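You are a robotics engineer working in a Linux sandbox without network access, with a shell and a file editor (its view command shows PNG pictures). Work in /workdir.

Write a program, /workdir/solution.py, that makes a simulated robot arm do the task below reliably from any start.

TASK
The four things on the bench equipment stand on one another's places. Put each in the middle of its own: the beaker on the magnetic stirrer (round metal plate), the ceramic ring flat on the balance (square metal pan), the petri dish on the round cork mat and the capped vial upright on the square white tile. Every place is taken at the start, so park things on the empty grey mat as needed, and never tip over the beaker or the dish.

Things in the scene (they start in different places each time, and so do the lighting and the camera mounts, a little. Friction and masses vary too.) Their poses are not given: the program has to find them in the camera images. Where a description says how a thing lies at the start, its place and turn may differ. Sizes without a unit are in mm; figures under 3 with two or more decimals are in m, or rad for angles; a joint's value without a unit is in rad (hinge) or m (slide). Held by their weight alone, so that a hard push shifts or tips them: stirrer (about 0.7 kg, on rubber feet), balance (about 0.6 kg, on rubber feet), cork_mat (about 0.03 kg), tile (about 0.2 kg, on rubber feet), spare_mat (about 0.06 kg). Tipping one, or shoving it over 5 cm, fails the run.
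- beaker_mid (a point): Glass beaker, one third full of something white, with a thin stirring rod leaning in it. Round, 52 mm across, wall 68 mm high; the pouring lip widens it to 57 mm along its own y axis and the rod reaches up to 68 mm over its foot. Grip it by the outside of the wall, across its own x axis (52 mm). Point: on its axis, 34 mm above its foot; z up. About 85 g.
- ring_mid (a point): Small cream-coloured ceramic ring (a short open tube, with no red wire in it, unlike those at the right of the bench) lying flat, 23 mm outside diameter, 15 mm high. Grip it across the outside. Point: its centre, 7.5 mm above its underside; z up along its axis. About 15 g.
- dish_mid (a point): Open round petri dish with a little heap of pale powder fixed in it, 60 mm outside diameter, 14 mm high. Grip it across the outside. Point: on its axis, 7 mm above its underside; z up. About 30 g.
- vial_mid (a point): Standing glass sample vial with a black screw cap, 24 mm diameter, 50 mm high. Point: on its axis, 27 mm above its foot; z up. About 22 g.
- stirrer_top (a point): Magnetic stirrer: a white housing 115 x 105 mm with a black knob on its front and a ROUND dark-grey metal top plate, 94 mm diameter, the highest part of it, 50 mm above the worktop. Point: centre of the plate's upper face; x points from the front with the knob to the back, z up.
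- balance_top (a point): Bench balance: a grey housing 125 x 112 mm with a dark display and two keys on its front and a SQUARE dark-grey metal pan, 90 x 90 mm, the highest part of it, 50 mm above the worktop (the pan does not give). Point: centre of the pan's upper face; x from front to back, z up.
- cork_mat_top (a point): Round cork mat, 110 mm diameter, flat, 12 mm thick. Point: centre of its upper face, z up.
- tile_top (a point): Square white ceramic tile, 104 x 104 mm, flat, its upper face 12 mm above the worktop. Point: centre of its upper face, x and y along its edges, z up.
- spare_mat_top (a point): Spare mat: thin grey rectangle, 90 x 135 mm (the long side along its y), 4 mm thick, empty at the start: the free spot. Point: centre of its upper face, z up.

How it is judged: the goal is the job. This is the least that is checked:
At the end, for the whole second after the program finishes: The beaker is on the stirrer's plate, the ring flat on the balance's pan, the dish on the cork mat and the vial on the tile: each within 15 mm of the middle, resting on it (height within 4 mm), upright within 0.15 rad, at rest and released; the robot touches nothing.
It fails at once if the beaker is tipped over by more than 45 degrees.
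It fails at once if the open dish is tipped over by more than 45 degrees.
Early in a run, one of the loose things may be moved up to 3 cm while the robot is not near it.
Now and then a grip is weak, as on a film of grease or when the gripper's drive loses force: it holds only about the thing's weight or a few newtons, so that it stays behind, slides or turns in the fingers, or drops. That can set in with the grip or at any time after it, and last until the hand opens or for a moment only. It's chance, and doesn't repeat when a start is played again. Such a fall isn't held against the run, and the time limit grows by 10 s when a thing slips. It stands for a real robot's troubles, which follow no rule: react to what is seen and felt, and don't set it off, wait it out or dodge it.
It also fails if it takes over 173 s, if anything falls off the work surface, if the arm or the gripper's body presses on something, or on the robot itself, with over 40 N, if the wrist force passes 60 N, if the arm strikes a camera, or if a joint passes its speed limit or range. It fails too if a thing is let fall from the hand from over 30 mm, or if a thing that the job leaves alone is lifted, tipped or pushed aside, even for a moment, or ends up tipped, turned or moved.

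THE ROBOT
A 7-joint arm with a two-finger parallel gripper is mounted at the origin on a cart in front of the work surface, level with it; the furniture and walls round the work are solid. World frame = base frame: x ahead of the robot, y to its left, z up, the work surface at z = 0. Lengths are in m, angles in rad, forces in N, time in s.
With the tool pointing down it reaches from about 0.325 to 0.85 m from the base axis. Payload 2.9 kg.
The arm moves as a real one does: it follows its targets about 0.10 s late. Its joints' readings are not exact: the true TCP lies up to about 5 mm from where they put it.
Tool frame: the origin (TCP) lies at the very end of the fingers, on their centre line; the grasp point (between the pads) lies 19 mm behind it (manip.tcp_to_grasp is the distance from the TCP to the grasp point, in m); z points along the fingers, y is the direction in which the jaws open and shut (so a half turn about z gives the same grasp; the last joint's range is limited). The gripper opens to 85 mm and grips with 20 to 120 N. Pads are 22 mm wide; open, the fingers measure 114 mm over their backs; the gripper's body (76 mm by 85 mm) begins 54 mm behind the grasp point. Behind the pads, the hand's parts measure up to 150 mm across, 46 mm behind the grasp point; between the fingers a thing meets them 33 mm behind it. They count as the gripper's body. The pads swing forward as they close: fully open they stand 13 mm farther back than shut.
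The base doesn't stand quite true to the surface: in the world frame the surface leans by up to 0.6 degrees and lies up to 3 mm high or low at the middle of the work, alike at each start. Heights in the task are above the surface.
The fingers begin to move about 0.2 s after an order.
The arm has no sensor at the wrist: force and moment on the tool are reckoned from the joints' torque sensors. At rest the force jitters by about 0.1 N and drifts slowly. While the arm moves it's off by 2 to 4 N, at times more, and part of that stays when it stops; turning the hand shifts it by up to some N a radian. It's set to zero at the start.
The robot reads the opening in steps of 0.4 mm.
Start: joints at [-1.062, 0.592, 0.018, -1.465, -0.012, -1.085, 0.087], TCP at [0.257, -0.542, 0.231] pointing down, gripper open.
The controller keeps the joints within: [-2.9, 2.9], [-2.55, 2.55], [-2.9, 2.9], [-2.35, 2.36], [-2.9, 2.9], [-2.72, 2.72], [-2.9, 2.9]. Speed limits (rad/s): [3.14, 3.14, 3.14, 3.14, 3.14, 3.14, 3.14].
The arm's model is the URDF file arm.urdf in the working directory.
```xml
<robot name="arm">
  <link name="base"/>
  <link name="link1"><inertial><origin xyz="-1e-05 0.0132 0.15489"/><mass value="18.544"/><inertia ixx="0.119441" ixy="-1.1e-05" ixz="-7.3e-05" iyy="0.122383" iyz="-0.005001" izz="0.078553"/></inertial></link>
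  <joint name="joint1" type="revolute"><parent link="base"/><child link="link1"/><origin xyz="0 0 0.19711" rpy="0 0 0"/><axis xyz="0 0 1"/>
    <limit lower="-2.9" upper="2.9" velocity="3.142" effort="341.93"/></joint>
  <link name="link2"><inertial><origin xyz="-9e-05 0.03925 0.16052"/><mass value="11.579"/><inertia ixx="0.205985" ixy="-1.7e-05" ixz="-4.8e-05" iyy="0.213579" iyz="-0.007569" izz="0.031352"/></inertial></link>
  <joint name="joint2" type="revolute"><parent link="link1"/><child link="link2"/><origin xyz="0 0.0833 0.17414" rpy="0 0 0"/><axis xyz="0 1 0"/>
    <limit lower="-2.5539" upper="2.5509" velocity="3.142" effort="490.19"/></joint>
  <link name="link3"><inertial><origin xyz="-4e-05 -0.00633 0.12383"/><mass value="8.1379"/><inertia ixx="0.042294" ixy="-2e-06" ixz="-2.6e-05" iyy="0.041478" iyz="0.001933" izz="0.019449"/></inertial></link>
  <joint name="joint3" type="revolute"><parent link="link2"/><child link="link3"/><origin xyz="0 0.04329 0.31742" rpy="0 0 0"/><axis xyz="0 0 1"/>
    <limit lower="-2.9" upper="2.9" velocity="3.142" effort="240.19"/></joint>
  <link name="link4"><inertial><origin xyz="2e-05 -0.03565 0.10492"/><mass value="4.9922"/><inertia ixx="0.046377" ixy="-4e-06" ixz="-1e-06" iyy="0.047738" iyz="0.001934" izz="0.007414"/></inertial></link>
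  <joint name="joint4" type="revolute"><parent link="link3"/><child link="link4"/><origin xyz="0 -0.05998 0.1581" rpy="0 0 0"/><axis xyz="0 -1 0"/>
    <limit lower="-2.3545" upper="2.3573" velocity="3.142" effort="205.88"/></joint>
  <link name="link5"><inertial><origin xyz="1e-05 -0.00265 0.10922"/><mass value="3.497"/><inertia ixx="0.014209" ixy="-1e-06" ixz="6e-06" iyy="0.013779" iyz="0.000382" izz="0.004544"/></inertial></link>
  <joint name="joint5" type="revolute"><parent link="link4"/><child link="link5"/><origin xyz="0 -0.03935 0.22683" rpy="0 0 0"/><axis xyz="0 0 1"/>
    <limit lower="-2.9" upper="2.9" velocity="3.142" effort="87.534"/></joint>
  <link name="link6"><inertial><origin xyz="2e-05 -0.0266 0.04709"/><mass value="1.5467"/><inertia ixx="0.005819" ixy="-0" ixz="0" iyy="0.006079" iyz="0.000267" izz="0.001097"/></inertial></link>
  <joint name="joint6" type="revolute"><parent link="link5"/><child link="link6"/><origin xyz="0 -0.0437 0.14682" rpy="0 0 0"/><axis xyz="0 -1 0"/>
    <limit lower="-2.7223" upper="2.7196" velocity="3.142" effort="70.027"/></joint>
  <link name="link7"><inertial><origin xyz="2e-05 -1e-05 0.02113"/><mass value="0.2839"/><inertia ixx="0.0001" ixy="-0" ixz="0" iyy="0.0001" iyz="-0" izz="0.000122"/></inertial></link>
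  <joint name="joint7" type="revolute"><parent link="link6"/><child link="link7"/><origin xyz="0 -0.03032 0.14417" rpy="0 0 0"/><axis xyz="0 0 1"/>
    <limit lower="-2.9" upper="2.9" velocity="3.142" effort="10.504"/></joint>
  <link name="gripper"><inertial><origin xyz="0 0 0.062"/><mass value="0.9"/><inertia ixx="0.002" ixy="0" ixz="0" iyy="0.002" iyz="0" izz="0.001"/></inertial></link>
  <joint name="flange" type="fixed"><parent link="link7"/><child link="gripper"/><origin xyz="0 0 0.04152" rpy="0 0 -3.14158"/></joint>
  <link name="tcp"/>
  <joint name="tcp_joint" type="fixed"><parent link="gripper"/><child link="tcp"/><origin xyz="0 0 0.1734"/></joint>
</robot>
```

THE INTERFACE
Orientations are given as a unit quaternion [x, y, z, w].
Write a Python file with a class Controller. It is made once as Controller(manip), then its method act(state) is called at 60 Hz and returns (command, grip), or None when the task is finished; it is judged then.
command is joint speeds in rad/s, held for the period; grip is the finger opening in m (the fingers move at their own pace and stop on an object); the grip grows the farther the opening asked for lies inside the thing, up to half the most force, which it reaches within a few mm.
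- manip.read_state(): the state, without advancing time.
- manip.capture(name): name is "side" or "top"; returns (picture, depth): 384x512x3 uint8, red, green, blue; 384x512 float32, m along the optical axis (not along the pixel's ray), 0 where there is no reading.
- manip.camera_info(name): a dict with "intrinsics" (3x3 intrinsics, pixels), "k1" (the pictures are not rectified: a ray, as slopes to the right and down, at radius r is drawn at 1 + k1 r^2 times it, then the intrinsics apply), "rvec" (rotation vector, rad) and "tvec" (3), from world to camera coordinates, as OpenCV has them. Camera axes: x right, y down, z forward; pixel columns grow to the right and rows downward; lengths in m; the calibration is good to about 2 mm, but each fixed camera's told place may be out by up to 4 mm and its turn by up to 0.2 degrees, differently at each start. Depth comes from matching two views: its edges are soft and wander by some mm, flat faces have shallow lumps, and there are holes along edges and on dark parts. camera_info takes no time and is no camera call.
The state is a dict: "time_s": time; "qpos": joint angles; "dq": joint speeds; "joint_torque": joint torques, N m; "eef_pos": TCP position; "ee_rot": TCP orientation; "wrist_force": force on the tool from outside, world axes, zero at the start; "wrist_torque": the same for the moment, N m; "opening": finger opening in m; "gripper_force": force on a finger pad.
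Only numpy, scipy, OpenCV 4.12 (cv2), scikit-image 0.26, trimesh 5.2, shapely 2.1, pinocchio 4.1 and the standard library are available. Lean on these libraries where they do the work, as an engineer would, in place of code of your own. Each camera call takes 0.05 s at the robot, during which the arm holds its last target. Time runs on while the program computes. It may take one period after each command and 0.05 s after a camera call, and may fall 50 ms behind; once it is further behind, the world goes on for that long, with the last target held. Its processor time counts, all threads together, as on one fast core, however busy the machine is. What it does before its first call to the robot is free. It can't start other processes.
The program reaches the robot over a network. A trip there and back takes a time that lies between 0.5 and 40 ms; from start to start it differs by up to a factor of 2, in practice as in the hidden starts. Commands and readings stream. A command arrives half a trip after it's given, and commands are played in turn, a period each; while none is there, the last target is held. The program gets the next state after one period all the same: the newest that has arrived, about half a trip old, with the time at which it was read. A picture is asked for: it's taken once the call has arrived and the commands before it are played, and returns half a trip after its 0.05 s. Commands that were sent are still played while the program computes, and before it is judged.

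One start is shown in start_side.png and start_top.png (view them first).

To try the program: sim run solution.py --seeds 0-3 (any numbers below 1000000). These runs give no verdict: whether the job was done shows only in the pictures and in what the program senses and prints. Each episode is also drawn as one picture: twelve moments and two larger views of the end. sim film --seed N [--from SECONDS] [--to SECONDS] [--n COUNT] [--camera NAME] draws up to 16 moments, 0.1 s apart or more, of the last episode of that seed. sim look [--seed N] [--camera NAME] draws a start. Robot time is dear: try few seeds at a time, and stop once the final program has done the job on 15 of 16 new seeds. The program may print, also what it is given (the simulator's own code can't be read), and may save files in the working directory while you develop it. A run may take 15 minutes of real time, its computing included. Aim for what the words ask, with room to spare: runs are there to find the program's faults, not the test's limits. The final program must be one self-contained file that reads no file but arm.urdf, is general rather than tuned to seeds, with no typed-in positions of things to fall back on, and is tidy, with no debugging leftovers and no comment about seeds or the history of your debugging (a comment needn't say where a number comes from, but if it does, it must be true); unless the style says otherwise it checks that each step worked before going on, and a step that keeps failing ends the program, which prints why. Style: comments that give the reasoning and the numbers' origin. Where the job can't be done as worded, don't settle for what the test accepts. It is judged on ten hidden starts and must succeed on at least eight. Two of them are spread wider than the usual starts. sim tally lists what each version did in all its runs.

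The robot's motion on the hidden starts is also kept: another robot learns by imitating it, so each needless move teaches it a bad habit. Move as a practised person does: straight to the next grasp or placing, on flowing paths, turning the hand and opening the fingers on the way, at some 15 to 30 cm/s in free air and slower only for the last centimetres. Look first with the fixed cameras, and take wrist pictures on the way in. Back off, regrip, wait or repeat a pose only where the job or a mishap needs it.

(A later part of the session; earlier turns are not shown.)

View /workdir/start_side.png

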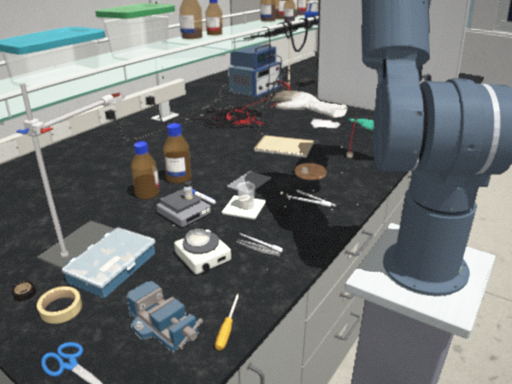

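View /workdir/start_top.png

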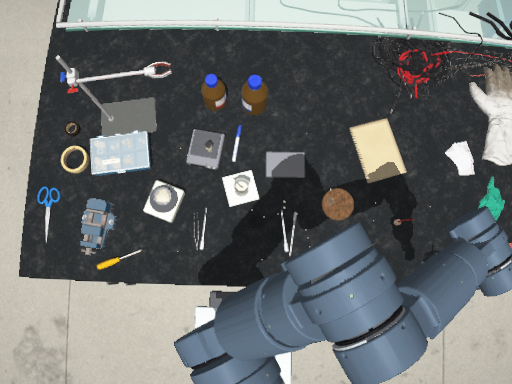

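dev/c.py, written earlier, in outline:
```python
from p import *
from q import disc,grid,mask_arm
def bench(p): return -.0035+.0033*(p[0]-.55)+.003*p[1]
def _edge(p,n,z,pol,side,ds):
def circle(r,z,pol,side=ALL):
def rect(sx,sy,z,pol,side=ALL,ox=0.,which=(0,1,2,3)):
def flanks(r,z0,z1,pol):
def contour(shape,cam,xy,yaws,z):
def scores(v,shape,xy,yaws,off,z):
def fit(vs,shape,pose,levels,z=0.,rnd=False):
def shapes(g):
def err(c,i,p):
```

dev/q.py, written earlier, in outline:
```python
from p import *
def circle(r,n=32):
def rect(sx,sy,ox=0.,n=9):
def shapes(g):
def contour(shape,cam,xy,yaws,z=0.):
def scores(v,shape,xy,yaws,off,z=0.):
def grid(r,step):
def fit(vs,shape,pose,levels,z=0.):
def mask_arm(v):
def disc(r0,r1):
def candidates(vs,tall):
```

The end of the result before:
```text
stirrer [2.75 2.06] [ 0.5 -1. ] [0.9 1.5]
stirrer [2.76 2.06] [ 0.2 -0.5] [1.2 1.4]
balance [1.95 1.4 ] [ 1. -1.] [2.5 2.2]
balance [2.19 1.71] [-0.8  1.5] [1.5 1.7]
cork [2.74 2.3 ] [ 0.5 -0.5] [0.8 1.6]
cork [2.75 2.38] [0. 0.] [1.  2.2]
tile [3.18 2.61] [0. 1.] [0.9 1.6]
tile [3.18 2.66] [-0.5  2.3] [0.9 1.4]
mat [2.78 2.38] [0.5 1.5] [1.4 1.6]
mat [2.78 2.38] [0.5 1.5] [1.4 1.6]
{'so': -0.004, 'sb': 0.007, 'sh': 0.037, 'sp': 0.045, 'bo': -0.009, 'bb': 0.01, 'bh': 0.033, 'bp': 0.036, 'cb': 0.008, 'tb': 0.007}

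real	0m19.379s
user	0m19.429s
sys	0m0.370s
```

```bash
cd /workdir/dev; cat > o.py <<'E'
from c import *
from q import TOP
GEO.update(so=-.004,sb=.007,sh=.037,sp=.045,bo=-.010,bb=.009,bh=.033,bp=.037,cb=.004,tb=.006)
SH=shapes(GEO)
def things(g):
  return {k:np.vstack(v) for k,v in dict(
   beaker=[circle(g['br'],g['bz0'],0,NEAR),circle(g['br2'],g['bz1'],1),flanks(g['br'],0,.024,0),flanks(g['br3'],.03,.064,0),circle(g['br4'],g['bz2'],0,FAR)],
   ring=[circle(g['rr'],g['rz0'],0,NEAR),circle(g['rr2'],g['rz1'],0),flanks(g['rr'],0,.015,0)],
   dish=[circle(g['dr'],g['dz0'],1,NEAR),circle(g['dr2'],g['dz1'],1,FAR),flanks(g['dr'],0,.014,1),circle(g['dr3'],g['dz2'],1)],
   vial=[circle(g['vr'],g['vz0'],1,NEAR),flanks(g['vr'],0,.036,1),circle(g['vr2'],g['vz1'],-1,NEAR),circle(g['vr3'],g['vz2'],-1,FAR)]).items()}
OG=dict(br=.024,bz0=0,br2=.022,bz1=.024,br3=.025,br4=.026,bz2=.068,rr=.0115,rz0=0,rr2=.0115,rz1=.015,dr=.03,dz0=0,dr2=.03,dz1=.014,dr3=.022,dz2=.003,vr=.011,vz0=0,vr2=.01,vz1=.04,vr3=.01,vz2=.05)
res=pickle.load(open('/workdir/dev/st.pkl','rb'))
def setup(i):
    vs=load(i)
    for v in vs:
        mask_arm(v);L=cv2.GaussianBlur(np.sqrt(v.rgb),(0,0),.6);C=L[...,0]-L[...,2]
        v.g=np.dstack([v.g,cv2.Sobel(C,-1,1,0,ksize=1)/2*~v.arm,cv2.Sobel(C,-1,0,1,ksize=1)/2*~v.arm])
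    for c,v in enumerate(vs): v.cam.c[:2]-=err(c,i,[.55,0])
    st={}
    for n in SH:
        c=0 if res[i][n][0] is not None else 1
        p=res[i][n][c].copy();p[:2]-=err(c,i,[.55,0])
        if n in('stirrer','balance'): p[2]=(p[2]+np.pi/4)%(np.pi/2)-np.pi/4
        st[n]=fit([vs[c]],SH[n],p,[(.016,.002,[0])]+FINE)[0],c==0
    return vs,st
LV=[(.036,.003,[0]),(.003,.001,[0]),(.001,.0005,[0])]
if __name__=='__main__':
    PAR['chroma']=1.
    TH=things(OG);out={}
    for i in range(24):
        vs,st=setup(i);names=list(SH)[:4]
        F=[[fit(vs if st[n][1] else vs[1:],TH[o],st[n][0],LV,TOP[n],True) for n in names] for o in TH]
        S=np.array([[f[1] for f in r] for r in F]);S2=S-10*np.array([[1,1,0,0],[1,1,0,0],[0,0,1,1],[0,0,1,1]])
        a,b=linear_sum_assignment(-S2);out[i]={o:(names[j],F[k][j][0]) for k,(o,j) in enumerate(zip(TH,b))}
        print(i,b,S.round(1).tolist(),[round(np.hypot(*(F[k][j][0]-st[names[j]][0])[:2])*1e3) for k,j in zip(a,b)])
    pickle.dump(out,open('ob.pkl','wb'))
    cr={};sheet={o:[] for o in TH}
    for i in range(24):
        vs,st=setup(i)
        for o,(n,p) in out[i].items():
            z=TOP[n]+bench(p);d=vs[1].cam.c[:2]-p[:2];d/=np.linalg.norm(d)
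            k=np.arange(50,-50,-.25)*1e-3;a,b=np.meshgrid(k,k,indexing='ij')
            S=sample(vs[1].rgb,vs[1].cam.project(np.dstack([p[0]+b*d[1],p[1]-b*d[0],z+a+.03])))
            T=sample(vs[0].rgb,vs[0].cam.project(np.dstack([p[0]+a,p[1]+b,z+0*a+dict(beaker=.024,ring=.015,dish=.007,vial=.045)[o]])))
            cr.setdefault(o,[]).append(np.vstack([S,T]))
            im=cv2.resize(np.vstack([S,T]),None,fx=.4,fy=.4);im[:,80:81]*=[1,.5,.5];im[128:129]*=[1,.5,.5];im[240:241]*=[1,.5,.5];sheet[o].append(im)
    r=[]
    for o in TH:
        im=np.mean(cr[o],0)[...,::-1].astype(np.uint8).copy()
        for t in range(0,800,40): im[t,::6]=(0,0,255)
        for t in range(0,400,40): im[::6,t]=(0,0,255)
        r.append(im)
    cv2.imwrite('m.png',np.hstack(r))
    L=sum(sheet.values(),[]);cv2.imwrite('m2.png',np.vstack([np.hstack(L[i:i+12]) for i in range(0,96,12)])[...,::-1].astype(np.uint8))
E
time python3 o.py
```

View /workdir/dev/m.png

View /workdir/dev/m2.png

```text
0 [2 3 0 1] [[1.5, 0.8999999761581421, 2.0999999046325684, 1.0], [1.2000000476837158, 1.600000023841858, 1.5, 1.2000000476837158], [1.899999976158142, 0.800000011920929, 1.2999999523162842, 1.2000000476837158], [0.8999999761581421, 1.7000000476837158, 1.2000000476837158, 0.699999988079071]] [7, 25, 11, 6]
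1 [2 3 1 0] [[1.0, 1.5, 1.600000023841858, 1.0], [1.7000000476837158, 1.2999999523162842, 1.5, 1.5], [0.800000011920929, 2.0, 1.2999999523162842, 1.2000000476837158], [2.0, 1.0, 1.2999999523162842, 0.8999999761581421]] [8, 12, 7, 3]
2 [2 3 1 0] [[1.100000023841858, 1.600000023841858, 2.0999999046325684, 1.0], [1.7999999523162842, 1.399999976158142, 1.7000000476837158, 1.5], [1.0, 2.0999999046325684, 1.600000023841858, 1.2000000476837158], [2.0, 1.0, 1.2999999523162842, 0.800000011920929]] [4, 24, 8, 15]
3 [3 2 1 0] [[1.0, 1.399999976158142, 1.2999999523162842, 1.7000000476837158], [2.0999999046325684, 1.2000000476837158, 1.7999999523162842, 1.2000000476837158], [0.800000011920929, 2.0, 1.399999976158142, 1.2000000476837158], [1.7000000476837158, 0.8999999761581421, 1.2999999523162842, 0.8999999761581421]] [10, 16, 4, 13]
4 [3 2 1 0] [[1.100000023841858, 1.5, 1.2000000476837158, 1.5], [1.600000023841858, 1.399999976158142, 1.899999976158142, 1.100000023841858], [0.8999999761581421, 2.0, 1.2000000476837158, 1.0], [1.899999976158142, 1.0, 1.2999999523162842, 0.800000011920929]] [12, 26, 26, 23]
5 [2 3 0 1] [[1.399999976158142, 0.8999999761581421, 2.200000047683716, 0.8999999761581421], [1.399999976158142, 1.2999999523162842, 1.7000000476837158, 1.399999976158142], [2.0, 0.800000011920929, 1.399999976158142, 1.2000000476837158], [1.0, 1.600000023841858, 1.2000000476837158, 0.800000011920929]] [7, 25, 8, 7]
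6 [3 2 1 0] [[1.2999999523162842, 1.399999976158142, 1.2000000476837158, 1.2999999523162842], [1.899999976158142, 1.399999976158142, 2.0, 1.2000000476837158], [1.2000000476837158, 2.0999999046325684, 1.2000000476837158, 1.100000023841858], [1.899999976158142, 1.0, 1.2000000476837158, 0.8999999761581421]] [9, 25, 4, 22]
7 [3 2 1 0] [[0.8999999761581421, 1.5, 1.2000000476837158, 1.7000000476837158], [1.2000000476837158, 1.399999976158142, 2.0, 1.399999976158142], [0.800000011920929, 1.899999976158142, 1.2000000476837158, 1.2000000476837158], [1.5, 1.0, 1.2000000476837158, 0.699999988079071]] [12, 29, 10, 12]
8 [2 3 0 1] [[1.5, 0.800000011920929, 2.200000047683716, 1.0], [1.5, 1.5, 1.399999976158142, 1.100000023841858], [2.0, 0.800000011920929, 1.600000023841858, 1.0], [1.0, 2.0, 1.100000023841858, 0.5]] [1, 21, 4, 19]
9 [3 2 0 1] [[1.600000023841858, 0.8999999761581421, 1.2000000476837158, 1.600000023841858], [1.2999999523162842, 1.5, 1.7999999523162842, 1.2000000476837158], [1.7999999523162842, 0.8999999761581421, 1.399999976158142, 1.100000023841858], [0.8999999761581421, 1.7999999523162842, 1.2000000476837158, 1.0]] [2, 25, 5, 16]
10 [3 2 1 0] [[1.100000023841858, 1.399999976158142, 1.2000000476837158, 1.399999976158142], [1.2999999523162842, 1.2000000476837158, 1.7999999523162842, 1.100000023841858], [0.800000011920929, 2.0, 1.2000000476837158, 1.100000023841858], [1.600000023841858, 0.8999999761581421, 1.399999976158142, 0.800000011920929]] [9, 26, 7, 17]
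11 [3 2 1 0] [[1.2000000476837158, 1.7000000476837158, 1.2000000476837158, 1.2999999523162842], [1.7000000476837158, 1.399999976158142, 2.0999999046325684, 1.2000000476837158], [1.0, 2.0999999046325684, 1.7999999523162842, 1.2000000476837158], [1.899999976158142, 1.100000023841858, 1.600000023841858, 0.8999999761581421]] [14, 20, 4, 22]
12 [3 2 1 0] [[0.8999999761581421, 1.5, 1.100000023841858, 1.7999999523162842], [1.2999999523162842, 1.399999976158142, 1.7999999523162842, 1.2999999523162842], [0.8999999761581421, 2.0, 1.2999999523162842, 1.2999999523162842], [1.600000023841858, 0.8999999761581421, 1.2000000476837158, 0.800000011920929]] [7, 10, 6, 13]
13 [3 2 0 1] [[1.5, 0.8999999761581421, 1.2000000476837158, 1.399999976158142], [1.399999976158142, 1.2999999523162842, 1.7999999523162842, 1.100000023841858], [1.899999976158142, 0.800000011920929, 1.2000000476837158, 1.2000000476837158], [0.8999999761581421, 1.7000000476837158, 1.100000023841858, 0.800000011920929]] [7, 26, 7, 9]
14 [3 2 0 1] [[1.5, 0.8999999761581421, 1.2999999523162842, 1.399999976158142], [1.600000023841858, 1.7999999523162842, 1.7999999523162842, 1.0], [2.0, 0.800000011920929, 1.2999999523162842, 1.2999999523162842], [1.100000023841858, 2.0999999046325684, 1.2000000476837158, 0.699999988079071]] [15, 23, 8, 6]
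15 [2 3 0 1] [[1.5, 0.8999999761581421, 2.299999952316284, 0.8999999761581421], [1.2000000476837158, 1.7000000476837158, 1.5, 1.5], [1.7999999523162842, 0.800000011920929, 1.7000000476837158, 1.100000023841858], [0.800000011920929, 1.899999976158142, 1.100000023841858, 0.800000011920929]] [10, 16, 1, 23]
16 [2 3 0 1] [[1.600000023841858, 1.100000023841858, 2.4000000953674316, 1.0], [1.2999999523162842, 1.5, 1.399999976158142, 1.2999999523162842], [1.899999976158142, 0.800000011920929, 1.7999999523162842, 1.2000000476837158], [0.8999999761581421, 1.7000000476837158, 1.100000023841858, 0.6000000238418579]] [9, 29, 4, 13]
17 [2 3 1 0] [[1.0, 1.399999976158142, 2.200000047683716, 1.0], [1.7000000476837158, 1.5, 1.600000023841858, 1.2999999523162842], [0.800000011920929, 2.0999999046325684, 1.600000023841858, 1.100000023841858], [2.0, 1.100000023841858, 1.2000000476837158, 0.800000011920929]] [13, 14, 1, 13]
18 [2 3 1 0] [[0.8999999761581421, 1.600000023841858, 2.4000000953674316, 0.800000011920929], [1.399999976158142, 1.399999976158142, 1.5, 1.399999976158142], [1.0, 1.899999976158142, 1.7999999523162842, 1.0], [1.7999999523162842, 0.8999999761581421, 1.100000023841858, 0.800000011920929]] [11, 28, 7, 20]
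19 [3 2 0 1] [[1.2000000476837158, 0.800000011920929, 1.2000000476837158, 1.5], [1.7000000476837158, 1.5, 1.7999999523162842, 1.0], [2.0, 0.800000011920929, 1.2999999523162842, 1.100000023841858], [1.399999976158142, 1.7000000476837158, 1.2999999523162842, 0.6000000238418579]] [7, 13, 9, 21]
20 [2 3 0 1] [[1.399999976158142, 0.8999999761581421, 2.0, 0.8999999761581421], [1.5, 1.600000023841858, 1.600000023841858, 1.7000000476837158], [1.899999976158142, 0.800000011920929, 1.5, 1.100000023841858], [1.100000023841858, 1.7000000476837158, 1.100000023841858, 0.800000011920929]] [4, 28, 2, 21]
21 [3 2 0 1] [[1.5, 0.8999999761581421, 1.2000000476837158, 1.7000000476837158], [1.399999976158142, 1.2999999523162842, 1.899999976158142, 1.2999999523162842], [2.0, 0.800000011920929, 1.2000000476837158, 1.100000023841858], [0.8999999761581421, 1.7000000476837158, 1.2000000476837158, 0.8999999761581421]] [7, 24, 5, 17]
22 [3 2 1 0] [[0.8999999761581421, 1.2999999523162842, 1.399999976158142, 1.399999976158142], [1.2999999523162842, 1.399999976158142, 1.7000000476837158, 1.2000000476837158], [0.800000011920929, 1.899999976158142, 1.600000023841858, 1.2000000476837158], [1.600000023841858, 1.0, 1.5, 0.800000011920929]] [6, 47, 6, 18]
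23 [2 3 1 0] [[1.2000000476837158, 1.600000023841858, 1.899999976158142, 1.100000023841858], [1.7999999523162842, 1.5, 1.399999976158142, 1.600000023841858], [0.8999999761581421, 2.299999952316284, 1.5, 1.2999999523162842], [1.899999976158142, 1.2999999523162842, 1.2999999523162842, 0.800000011920929]] [5, 17, 4, 11]

real	0m10.493s
user	0m10.346s
sys	0m0.598s
```

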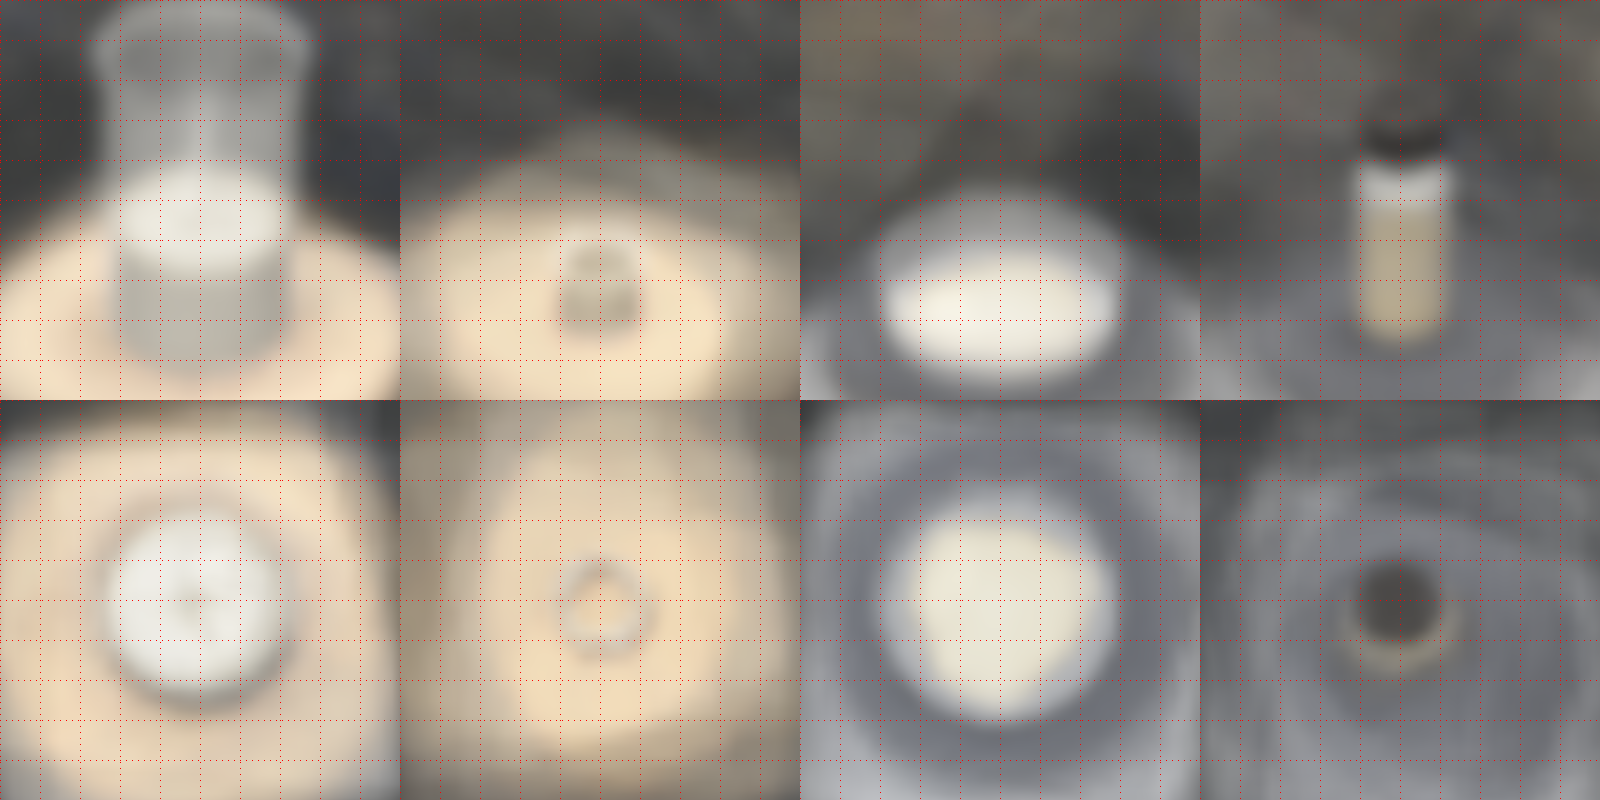

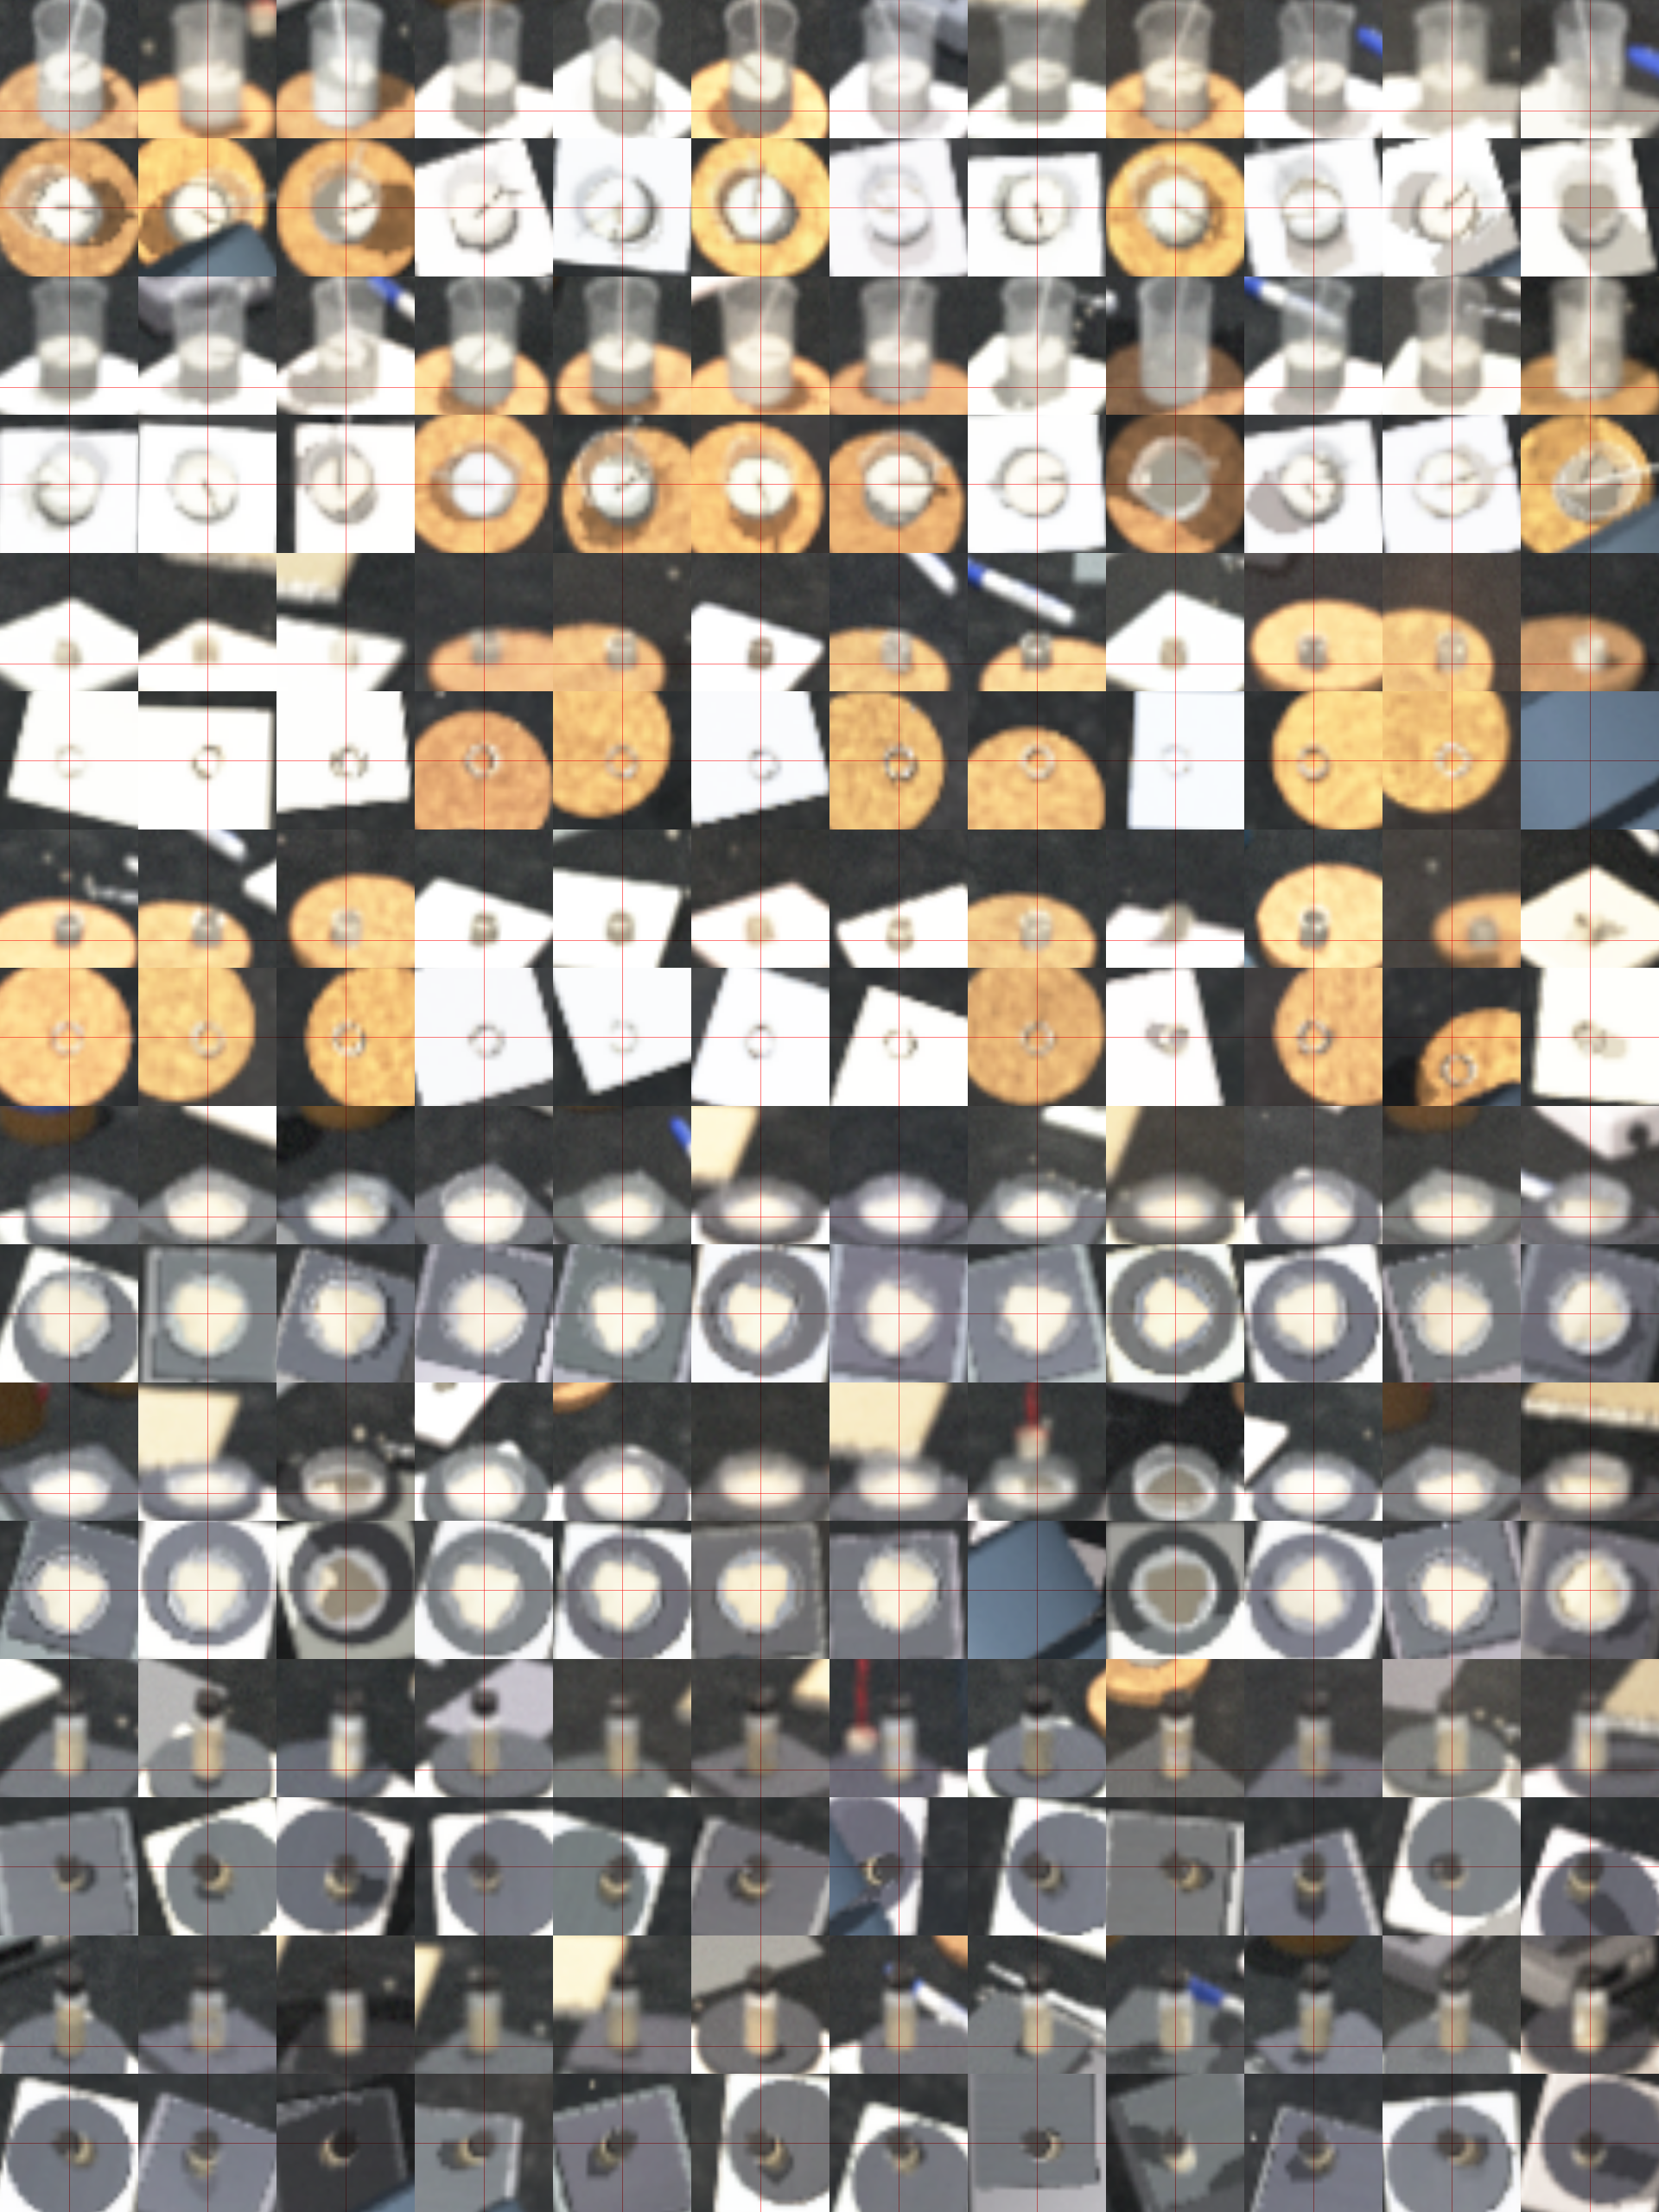

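```bash
cd /workdir/dev; cat > rod.py <<'E'
from o import *
from scipy.optimize import minimize
out=pickle.load(open('ob.pkl','rb'));D=[setup(i) for i in range(24)]
def rod(v,p,z,g,az):
    # ridge strength along the rod, for each azimuth
    h=np.linspace(.035,g[2],24);r=g[0]+g[1]*(h-.068)
    P=np.stack([p[0]+np.cos(az)[:,None]*r,p[1]+np.sin(az)[:,None]*r,z+h+0*az[:,None]],-1)
    uv=v.cam.project(P);t=uv[:,-1]-uv[:,0];L=np.linalg.norm(t,axis=-1,keepdims=True);n=(t[:,::-1]*[1,-1]/L)[:,None]
    I=np.sqrt(v.grey);c,a,b=(sample(I,uv+k*n) for k in (0,-1.8,1.8))
    return np.arcsinh(np.maximum(c-np.maximum(a,b),0)/.25).mean(-1)
az=np.radians(np.arange(0,360,3))
def ev(g,show=False):
    tot=0;A=[]
    for i,(vs,st) in enumerate(D):
        n,p=out[i]['beaker'];z=TOP[n]+bench(p)
        S=[np.max([rod(v,p[:2]+d,z,g,az) for d in grid(.001,.001)],0) for v in vs];s=S[0]*.5+S[1];k=s.argmax();tot+=s[k];A.append(az[k])
        far=abs((az-az[k]+np.pi)%(2*np.pi)-np.pi)>.5
        if show: print(i,round(np.degrees(az[k])),round(np.degrees(az[S[0].argmax()])),round(np.degrees(az[S[1].argmax()])),S[0].max().round(2),S[1].max().round(2),s[k].round(2),s[far].max().round(2),round(np.degrees(az[far][s[far].argmax()])))
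    return A if show else tot/24
best=max(((a,b,.11) for a in np.arange(.012,.026,.002) for b in np.arange(.2,.6,.05)),key=ev);print(best,[round(ev((*best[:2],h)),2) for h in (.09,.1,.11,.12,.13)])
A=ev(best,True)
acc=[[],[],[]];sheet=[]
for i,(vs,st) in enumerate(D):
    n,p=out[i]['beaker'];z=TOP[n]+bench(p);k=np.arange(50,-50,-.25)*1e-3;a,b=np.meshgrid(k,k,indexing='ij');c,s=np.cos(A[i]),np.sin(A[i])
    P=np.dstack([p[0]+c*a-s*b,p[1]+s*a+c*b,z+.067+0*a])
    if n=='cork':acc[0].append(sample(vs[0].rgb,vs[0].cam.project(P)))
    acc[1].append(sample(vs[1].rgb,vs[1].cam.project(P)));acc[2].append(sample(np.nan_to_num(vs[0].h,nan=.05),vs[0].cam.project(P)))
    sheet.append(cv2.resize(acc[1][-1],None,fx=.5,fy=.5))
m=[np.median(acc[0],0),np.clip(np.quantile(acc[1],.2,axis=0)*2-60,0,255),np.repeat(np.clip(np.median(acc[2],0),0,.08)[...,None],3,-1)*3000,np.clip(np.median(acc[1],0)*2-60,0,255)]
cv2.imwrite('m.png',np.vstack([np.hstack(m)]+[np.hstack(sheet[i:i+8]) for i in (0,8,16)])[...,::-1].astype(np.uint8))
E
time python3 rod.py
```

View /workdir/dev/m.png

```text
(np.float64(0.012), np.float64(0.44999999999999996), 0.11) [np.float32(1.99), np.float32(2.09), np.float32(2.16), np.float32(2.11), np.float32(2.05)]
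0 264 30 264 0.78 2.41 2.47 2.38 159
1 276 270 276 0.96 2.22 2.63 2.13 123
2 111 309 111 0.98 2.07 2.27 1.64 339
3 141 207 141 0.61 2.34 2.34 2.26 309
4 159 186 159 0.59 1.18 1.18 1.01 264
5 126 336 126 0.6 2.21 2.33 1.55 330
6 90 108 84 0.32 1.41 1.55 1.42 21
7 171 306 156 0.55 0.52 0.71 0.5 126
8 234 72 234 0.5 2.21 2.32 2.12 180
9 30 159 33 1.33 1.6 1.64 1.54 84
10 282 279 282 0.82 2.3 2.68 2.17 123
11 348 354 345 0.48 2.51 2.69 2.37 111
12 0 126 93 0.76 1.3 1.33 1.3 90
13 225 225 219 0.27 0.61 0.74 0.5 195
14 339 345 339 0.78 2.47 2.78 2.27 111
15 96 96 96 0.51 1.42 1.68 1.37 345
16 309 234 309 1.46 2.37 2.57 2.47 141
17 213 333 222 0.34 2.01 2.11 1.99 183
18 252 249 255 0.6 2.34 2.6 2.2 168
19 264 129 264 0.49 2.57 2.57 2.44 144
20 276 279 144 1.16 1.94 2.47 2.12 144
21 267 195 267 1.4 1.96 2.09 1.73 153
22 285 192 285 0.28 2.47 2.53 2.43 132
23 279 276 279 2.31 2.51 3.66 3.27 120

real	0m16.588s
user	0m16.355s
sys	0m0.637s
```

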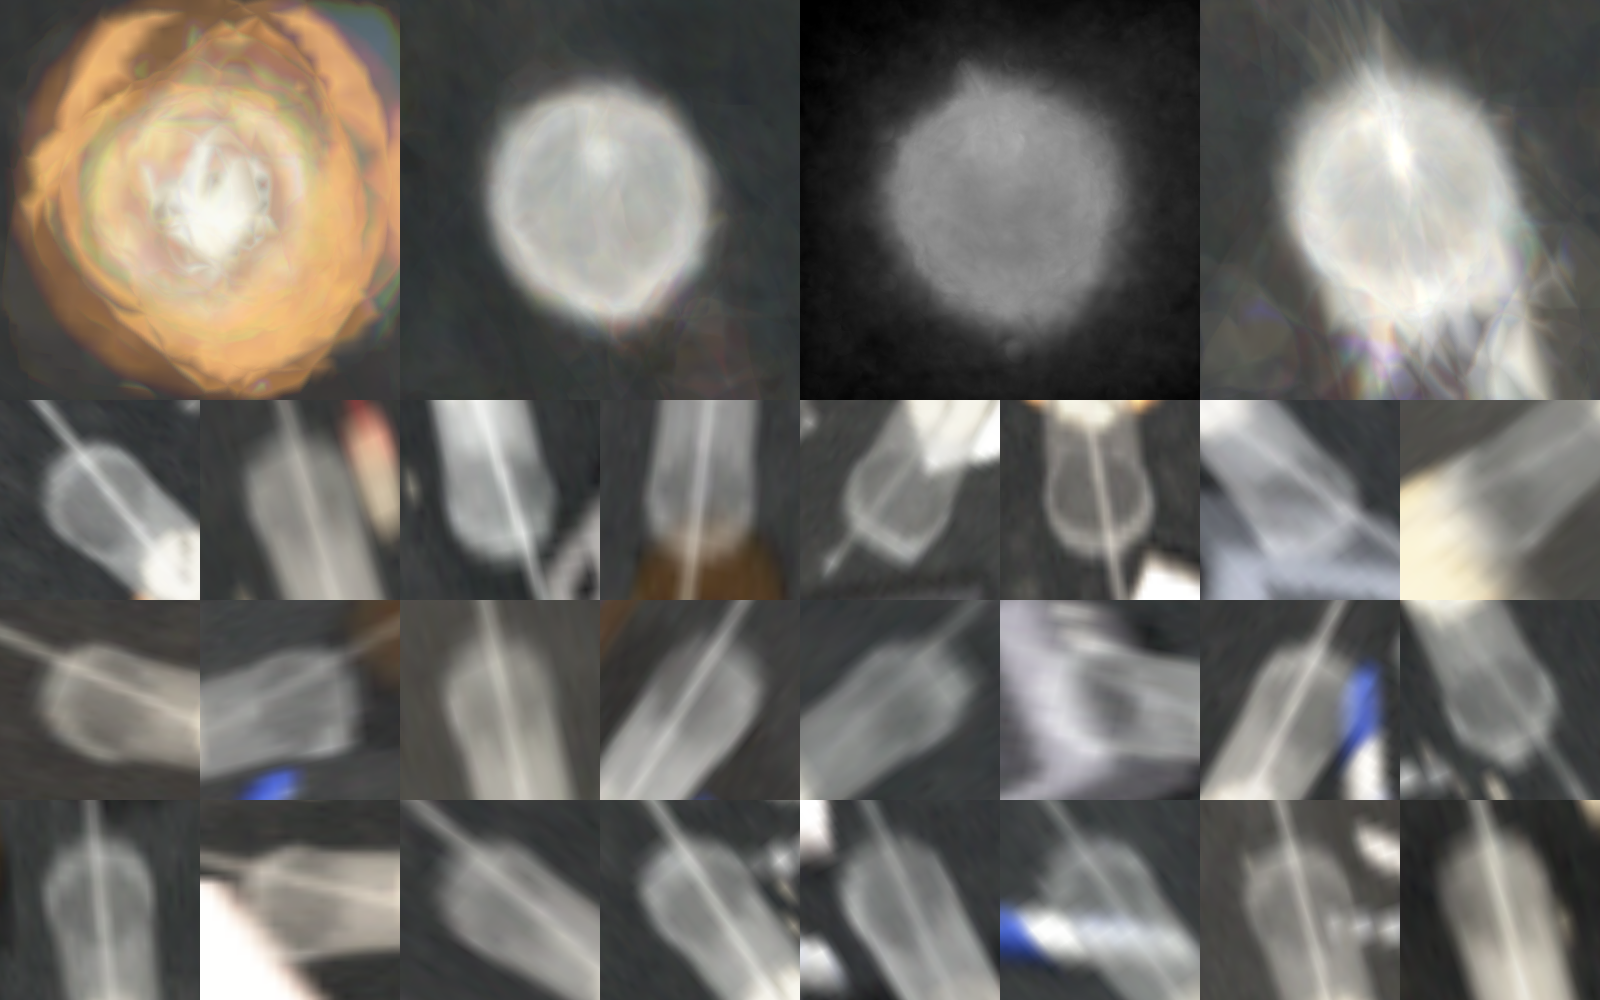

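```bash
cd /workdir/dev; cat > rod2.py <<'E'
from o import *
out=pickle.load(open('ob.pkl','rb'));D=[setup(i) for i in range(24)]
def line(v,p,z,g,az,h):
    r=g[0]+g[1]*(h-.068);t=g[3]+g[4]*(h-.068);c,s=np.cos(az)[:,None],np.sin(az)[:,None]
    return v.cam.project(np.stack([p[0]+c*r-s*t,p[1]+s*r+c*t,z+h+0*c],-1))
def ridge(v,uv):
    t=uv[:,-1]-uv[:,0];L=np.linalg.norm(t,axis=-1,keepdims=True);n=(t[:,::-1]*[1,-1]/L)[:,None]
    I=v.root;c,a,b=(sample(I,uv+k*n) for k in (0,-1.8,1.8))
    return np.arcsinh(np.maximum(c-np.maximum(a,b),0)/.25).mean(-1)
def rod(v,p,z,g,az):
    return .5*ridge(v,line(v,p,z,g,az,np.linspace(.03,.07,12)))+ridge(v,line(v,p,z,g,az,np.linspace(.075,g[2],12)))-.5*ridge(v,line(v,p,z,g,az,np.linspace(g[2]+.005,g[2]+.02,6)))
def dep(v,p,z,g,az):
    uv=line(v,p,z,g,az,np.linspace(.07,g[2],12));return sample(v.hh,uv).mean(-1)
for vs,st in D:
    for v in vs: v.root=np.sqrt(v.grey);v.hh=np.nan_to_num(v.h,nan=.08)
az=np.radians(np.arange(0,360,4))
def ev(g,show=False):
    tot=0;A=[]
    for i,(vs,st) in enumerate(D):
        n,p=out[i]['beaker'];z=TOP[n]+bench(p)
        S=[np.max([rod(v,p[:2]+d,z,g,az) for d in ((0,0),(.001,.0007),(-.001,-.0007))],0) for v in vs];d=dep(vs[0],p,z,g,az)*30;s=S[0]*.5+S[1]+d*show;k=s.argmax();tot+=s[k];A.append(az[k])
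        far=abs((az-az[k]+np.pi)%(2*np.pi)-np.pi)>.5
        if show: print(i,round(np.degrees(az[k])),'top',round(np.degrees(az[S[0].argmax()])),'side',round(np.degrees(az[S[1].argmax()])),'dep',round(np.degrees(az[d.argmax()])),S[0].max().round(2),S[1].max().round(2),np.ptp(d).round(2),'best',s[k].round(2),s[far].max().round(2),round(np.degrees(az[far][s[far].argmax()])))
    return A if show else tot/24
g=np.array([.014,.4,.11,0,0])
for it in range(3):
    for k,st in enumerate((.001,.03,.003,.001,.02)):
        g=max((g+np.eye(5)[k]*st*j for j in range(-3,4)),key=ev)
    print(g,ev(g))
A=ev(g,True)
acc=[[],[]];sheet=[];sh2=[]
for i,(vs,st) in enumerate(D):
    n,p=out[i]['beaker'];z=TOP[n]+bench(p);k=np.arange(50,-50,-.25)*1e-3;a,b=np.meshgrid(k,k,indexing='ij');c,s=np.cos(A[i]),np.sin(A[i])
    P=np.dstack([p[0]+c*a-s*b,p[1]+s*a+c*b,z+.067+0*a])
    acc[0].append(sample(vs[1].rgb,vs[1].cam.project(P)));acc[1].append(sample(np.nan_to_num(vs[0].h,nan=.08),vs[0].cam.project(P)))
    sheet.append(cv2.resize(acc[0][-1],None,fx=.5,fy=.5));sh2.append(cv2.resize(np.clip(np.repeat(acc[1][-1][...,None],3,-1)*2800,0,255),None,fx=.5,fy=.5))
m=[np.clip(np.quantile(acc[0],.2,axis=0)*2-60,0,255),np.repeat(np.clip(np.median(acc[1],0),0,.08)[...,None],3,-1)*3000,np.clip(np.median(acc[0],0)*2-60,0,255),np.zeros((400,400,3))]
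cv2.imwrite('m.png',np.vstack([np.hstack(m)]+[np.hstack(x[i:i+8]) for i in (0,8,16) for x in (sheet,sh2)])[...,::-1].astype(np.uint8))
E
time python3 rod2.py
```

View /workdir/dev/m.png

```text
[0.013 0.49  0.11  0.    0.   ] 3.189439
[0.013 0.49  0.11  0.    0.   ] 3.189439
[0.013 0.49  0.11  0.    0.   ] 3.189439
0 264 top 28 side 268 dep 260 1.15 3.83 1.12 best 5.83 4.17 152
1 188 top 268 side 276 dep 188 1.58 3.35 19.16 best 20.16 13.33 156
2 112 top 340 side 112 dep 332 1.13 3.23 1.29 best 4.42 4.05 336
3 308 top 8 side 308 dep 308 0.5 3.18 1.41 best 5.15 3.92 144
4 156 top 184 side 268 dep 156 0.98 1.31 1.29 best 3.29 2.89 268
5 328 top 196 side 132 dep 328 0.9 2.73 1.54 best 4.08 3.94 132
6 96 top 140 side 16 dep 48 0.45 2.04 1.57 best 3.11 3.0 20
7 176 top 308 side 128 dep 204 1.02 0.55 0.77 best 2.25 1.88 208
8 244 top 244 side 244 dep 224 0.76 3.47 1.48 best 5.51 3.98 188
9 24 top 156 side 24 dep 76 1.69 2.48 1.21 best 3.63 3.45 104
10 284 top 276 side 284 dep 284 1.13 3.39 1.62 best 6.13 3.96 116
11 348 top 352 side 344 dep 348 0.95 3.74 1.77 best 6.3 3.59 116
12 92 top 128 side 356 dep 92 1.44 2.06 1.24 best 3.6 2.96 348
13 208 top 204 side 236 dep 212 0.58 1.1 1.75 best 2.9 2.32 240
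14 336 top 344 side 336 dep 340 1.18 3.75 1.06 best 5.01 3.53 120
15 96 top 92 side 344 dep 88 0.86 1.9 1.24 best 4.08 3.27 344
16 312 top 240 side 308 dep 312 1.35 3.41 1.35 best 5.77 4.26 136
17 224 top 208 side 228 dep 208 0.79 3.24 1.28 best 4.94 3.84 180
18 252 top 252 side 256 dep 252 0.93 3.56 1.7 best 6.0 4.04 172
19 268 top 128 side 268 dep 268 0.89 3.78 1.36 best 6.14 4.29 136
20 280 top 280 side 276 dep 280 1.95 2.73 1.25 best 5.86 4.14 136
21 268 top 204 side 272 dep 264 1.4 3.09 1.66 best 5.15 3.29 144
22 288 top 188 side 284 dep 288 0.48 3.54 1.28 best 5.66 4.13 124
23 280 top 280 side 280 dep 192 3.51 3.84 1.74 best 7.38 5.07 116

real	0m13.484s
user	0m13.402s
sys	0m0.521s
```

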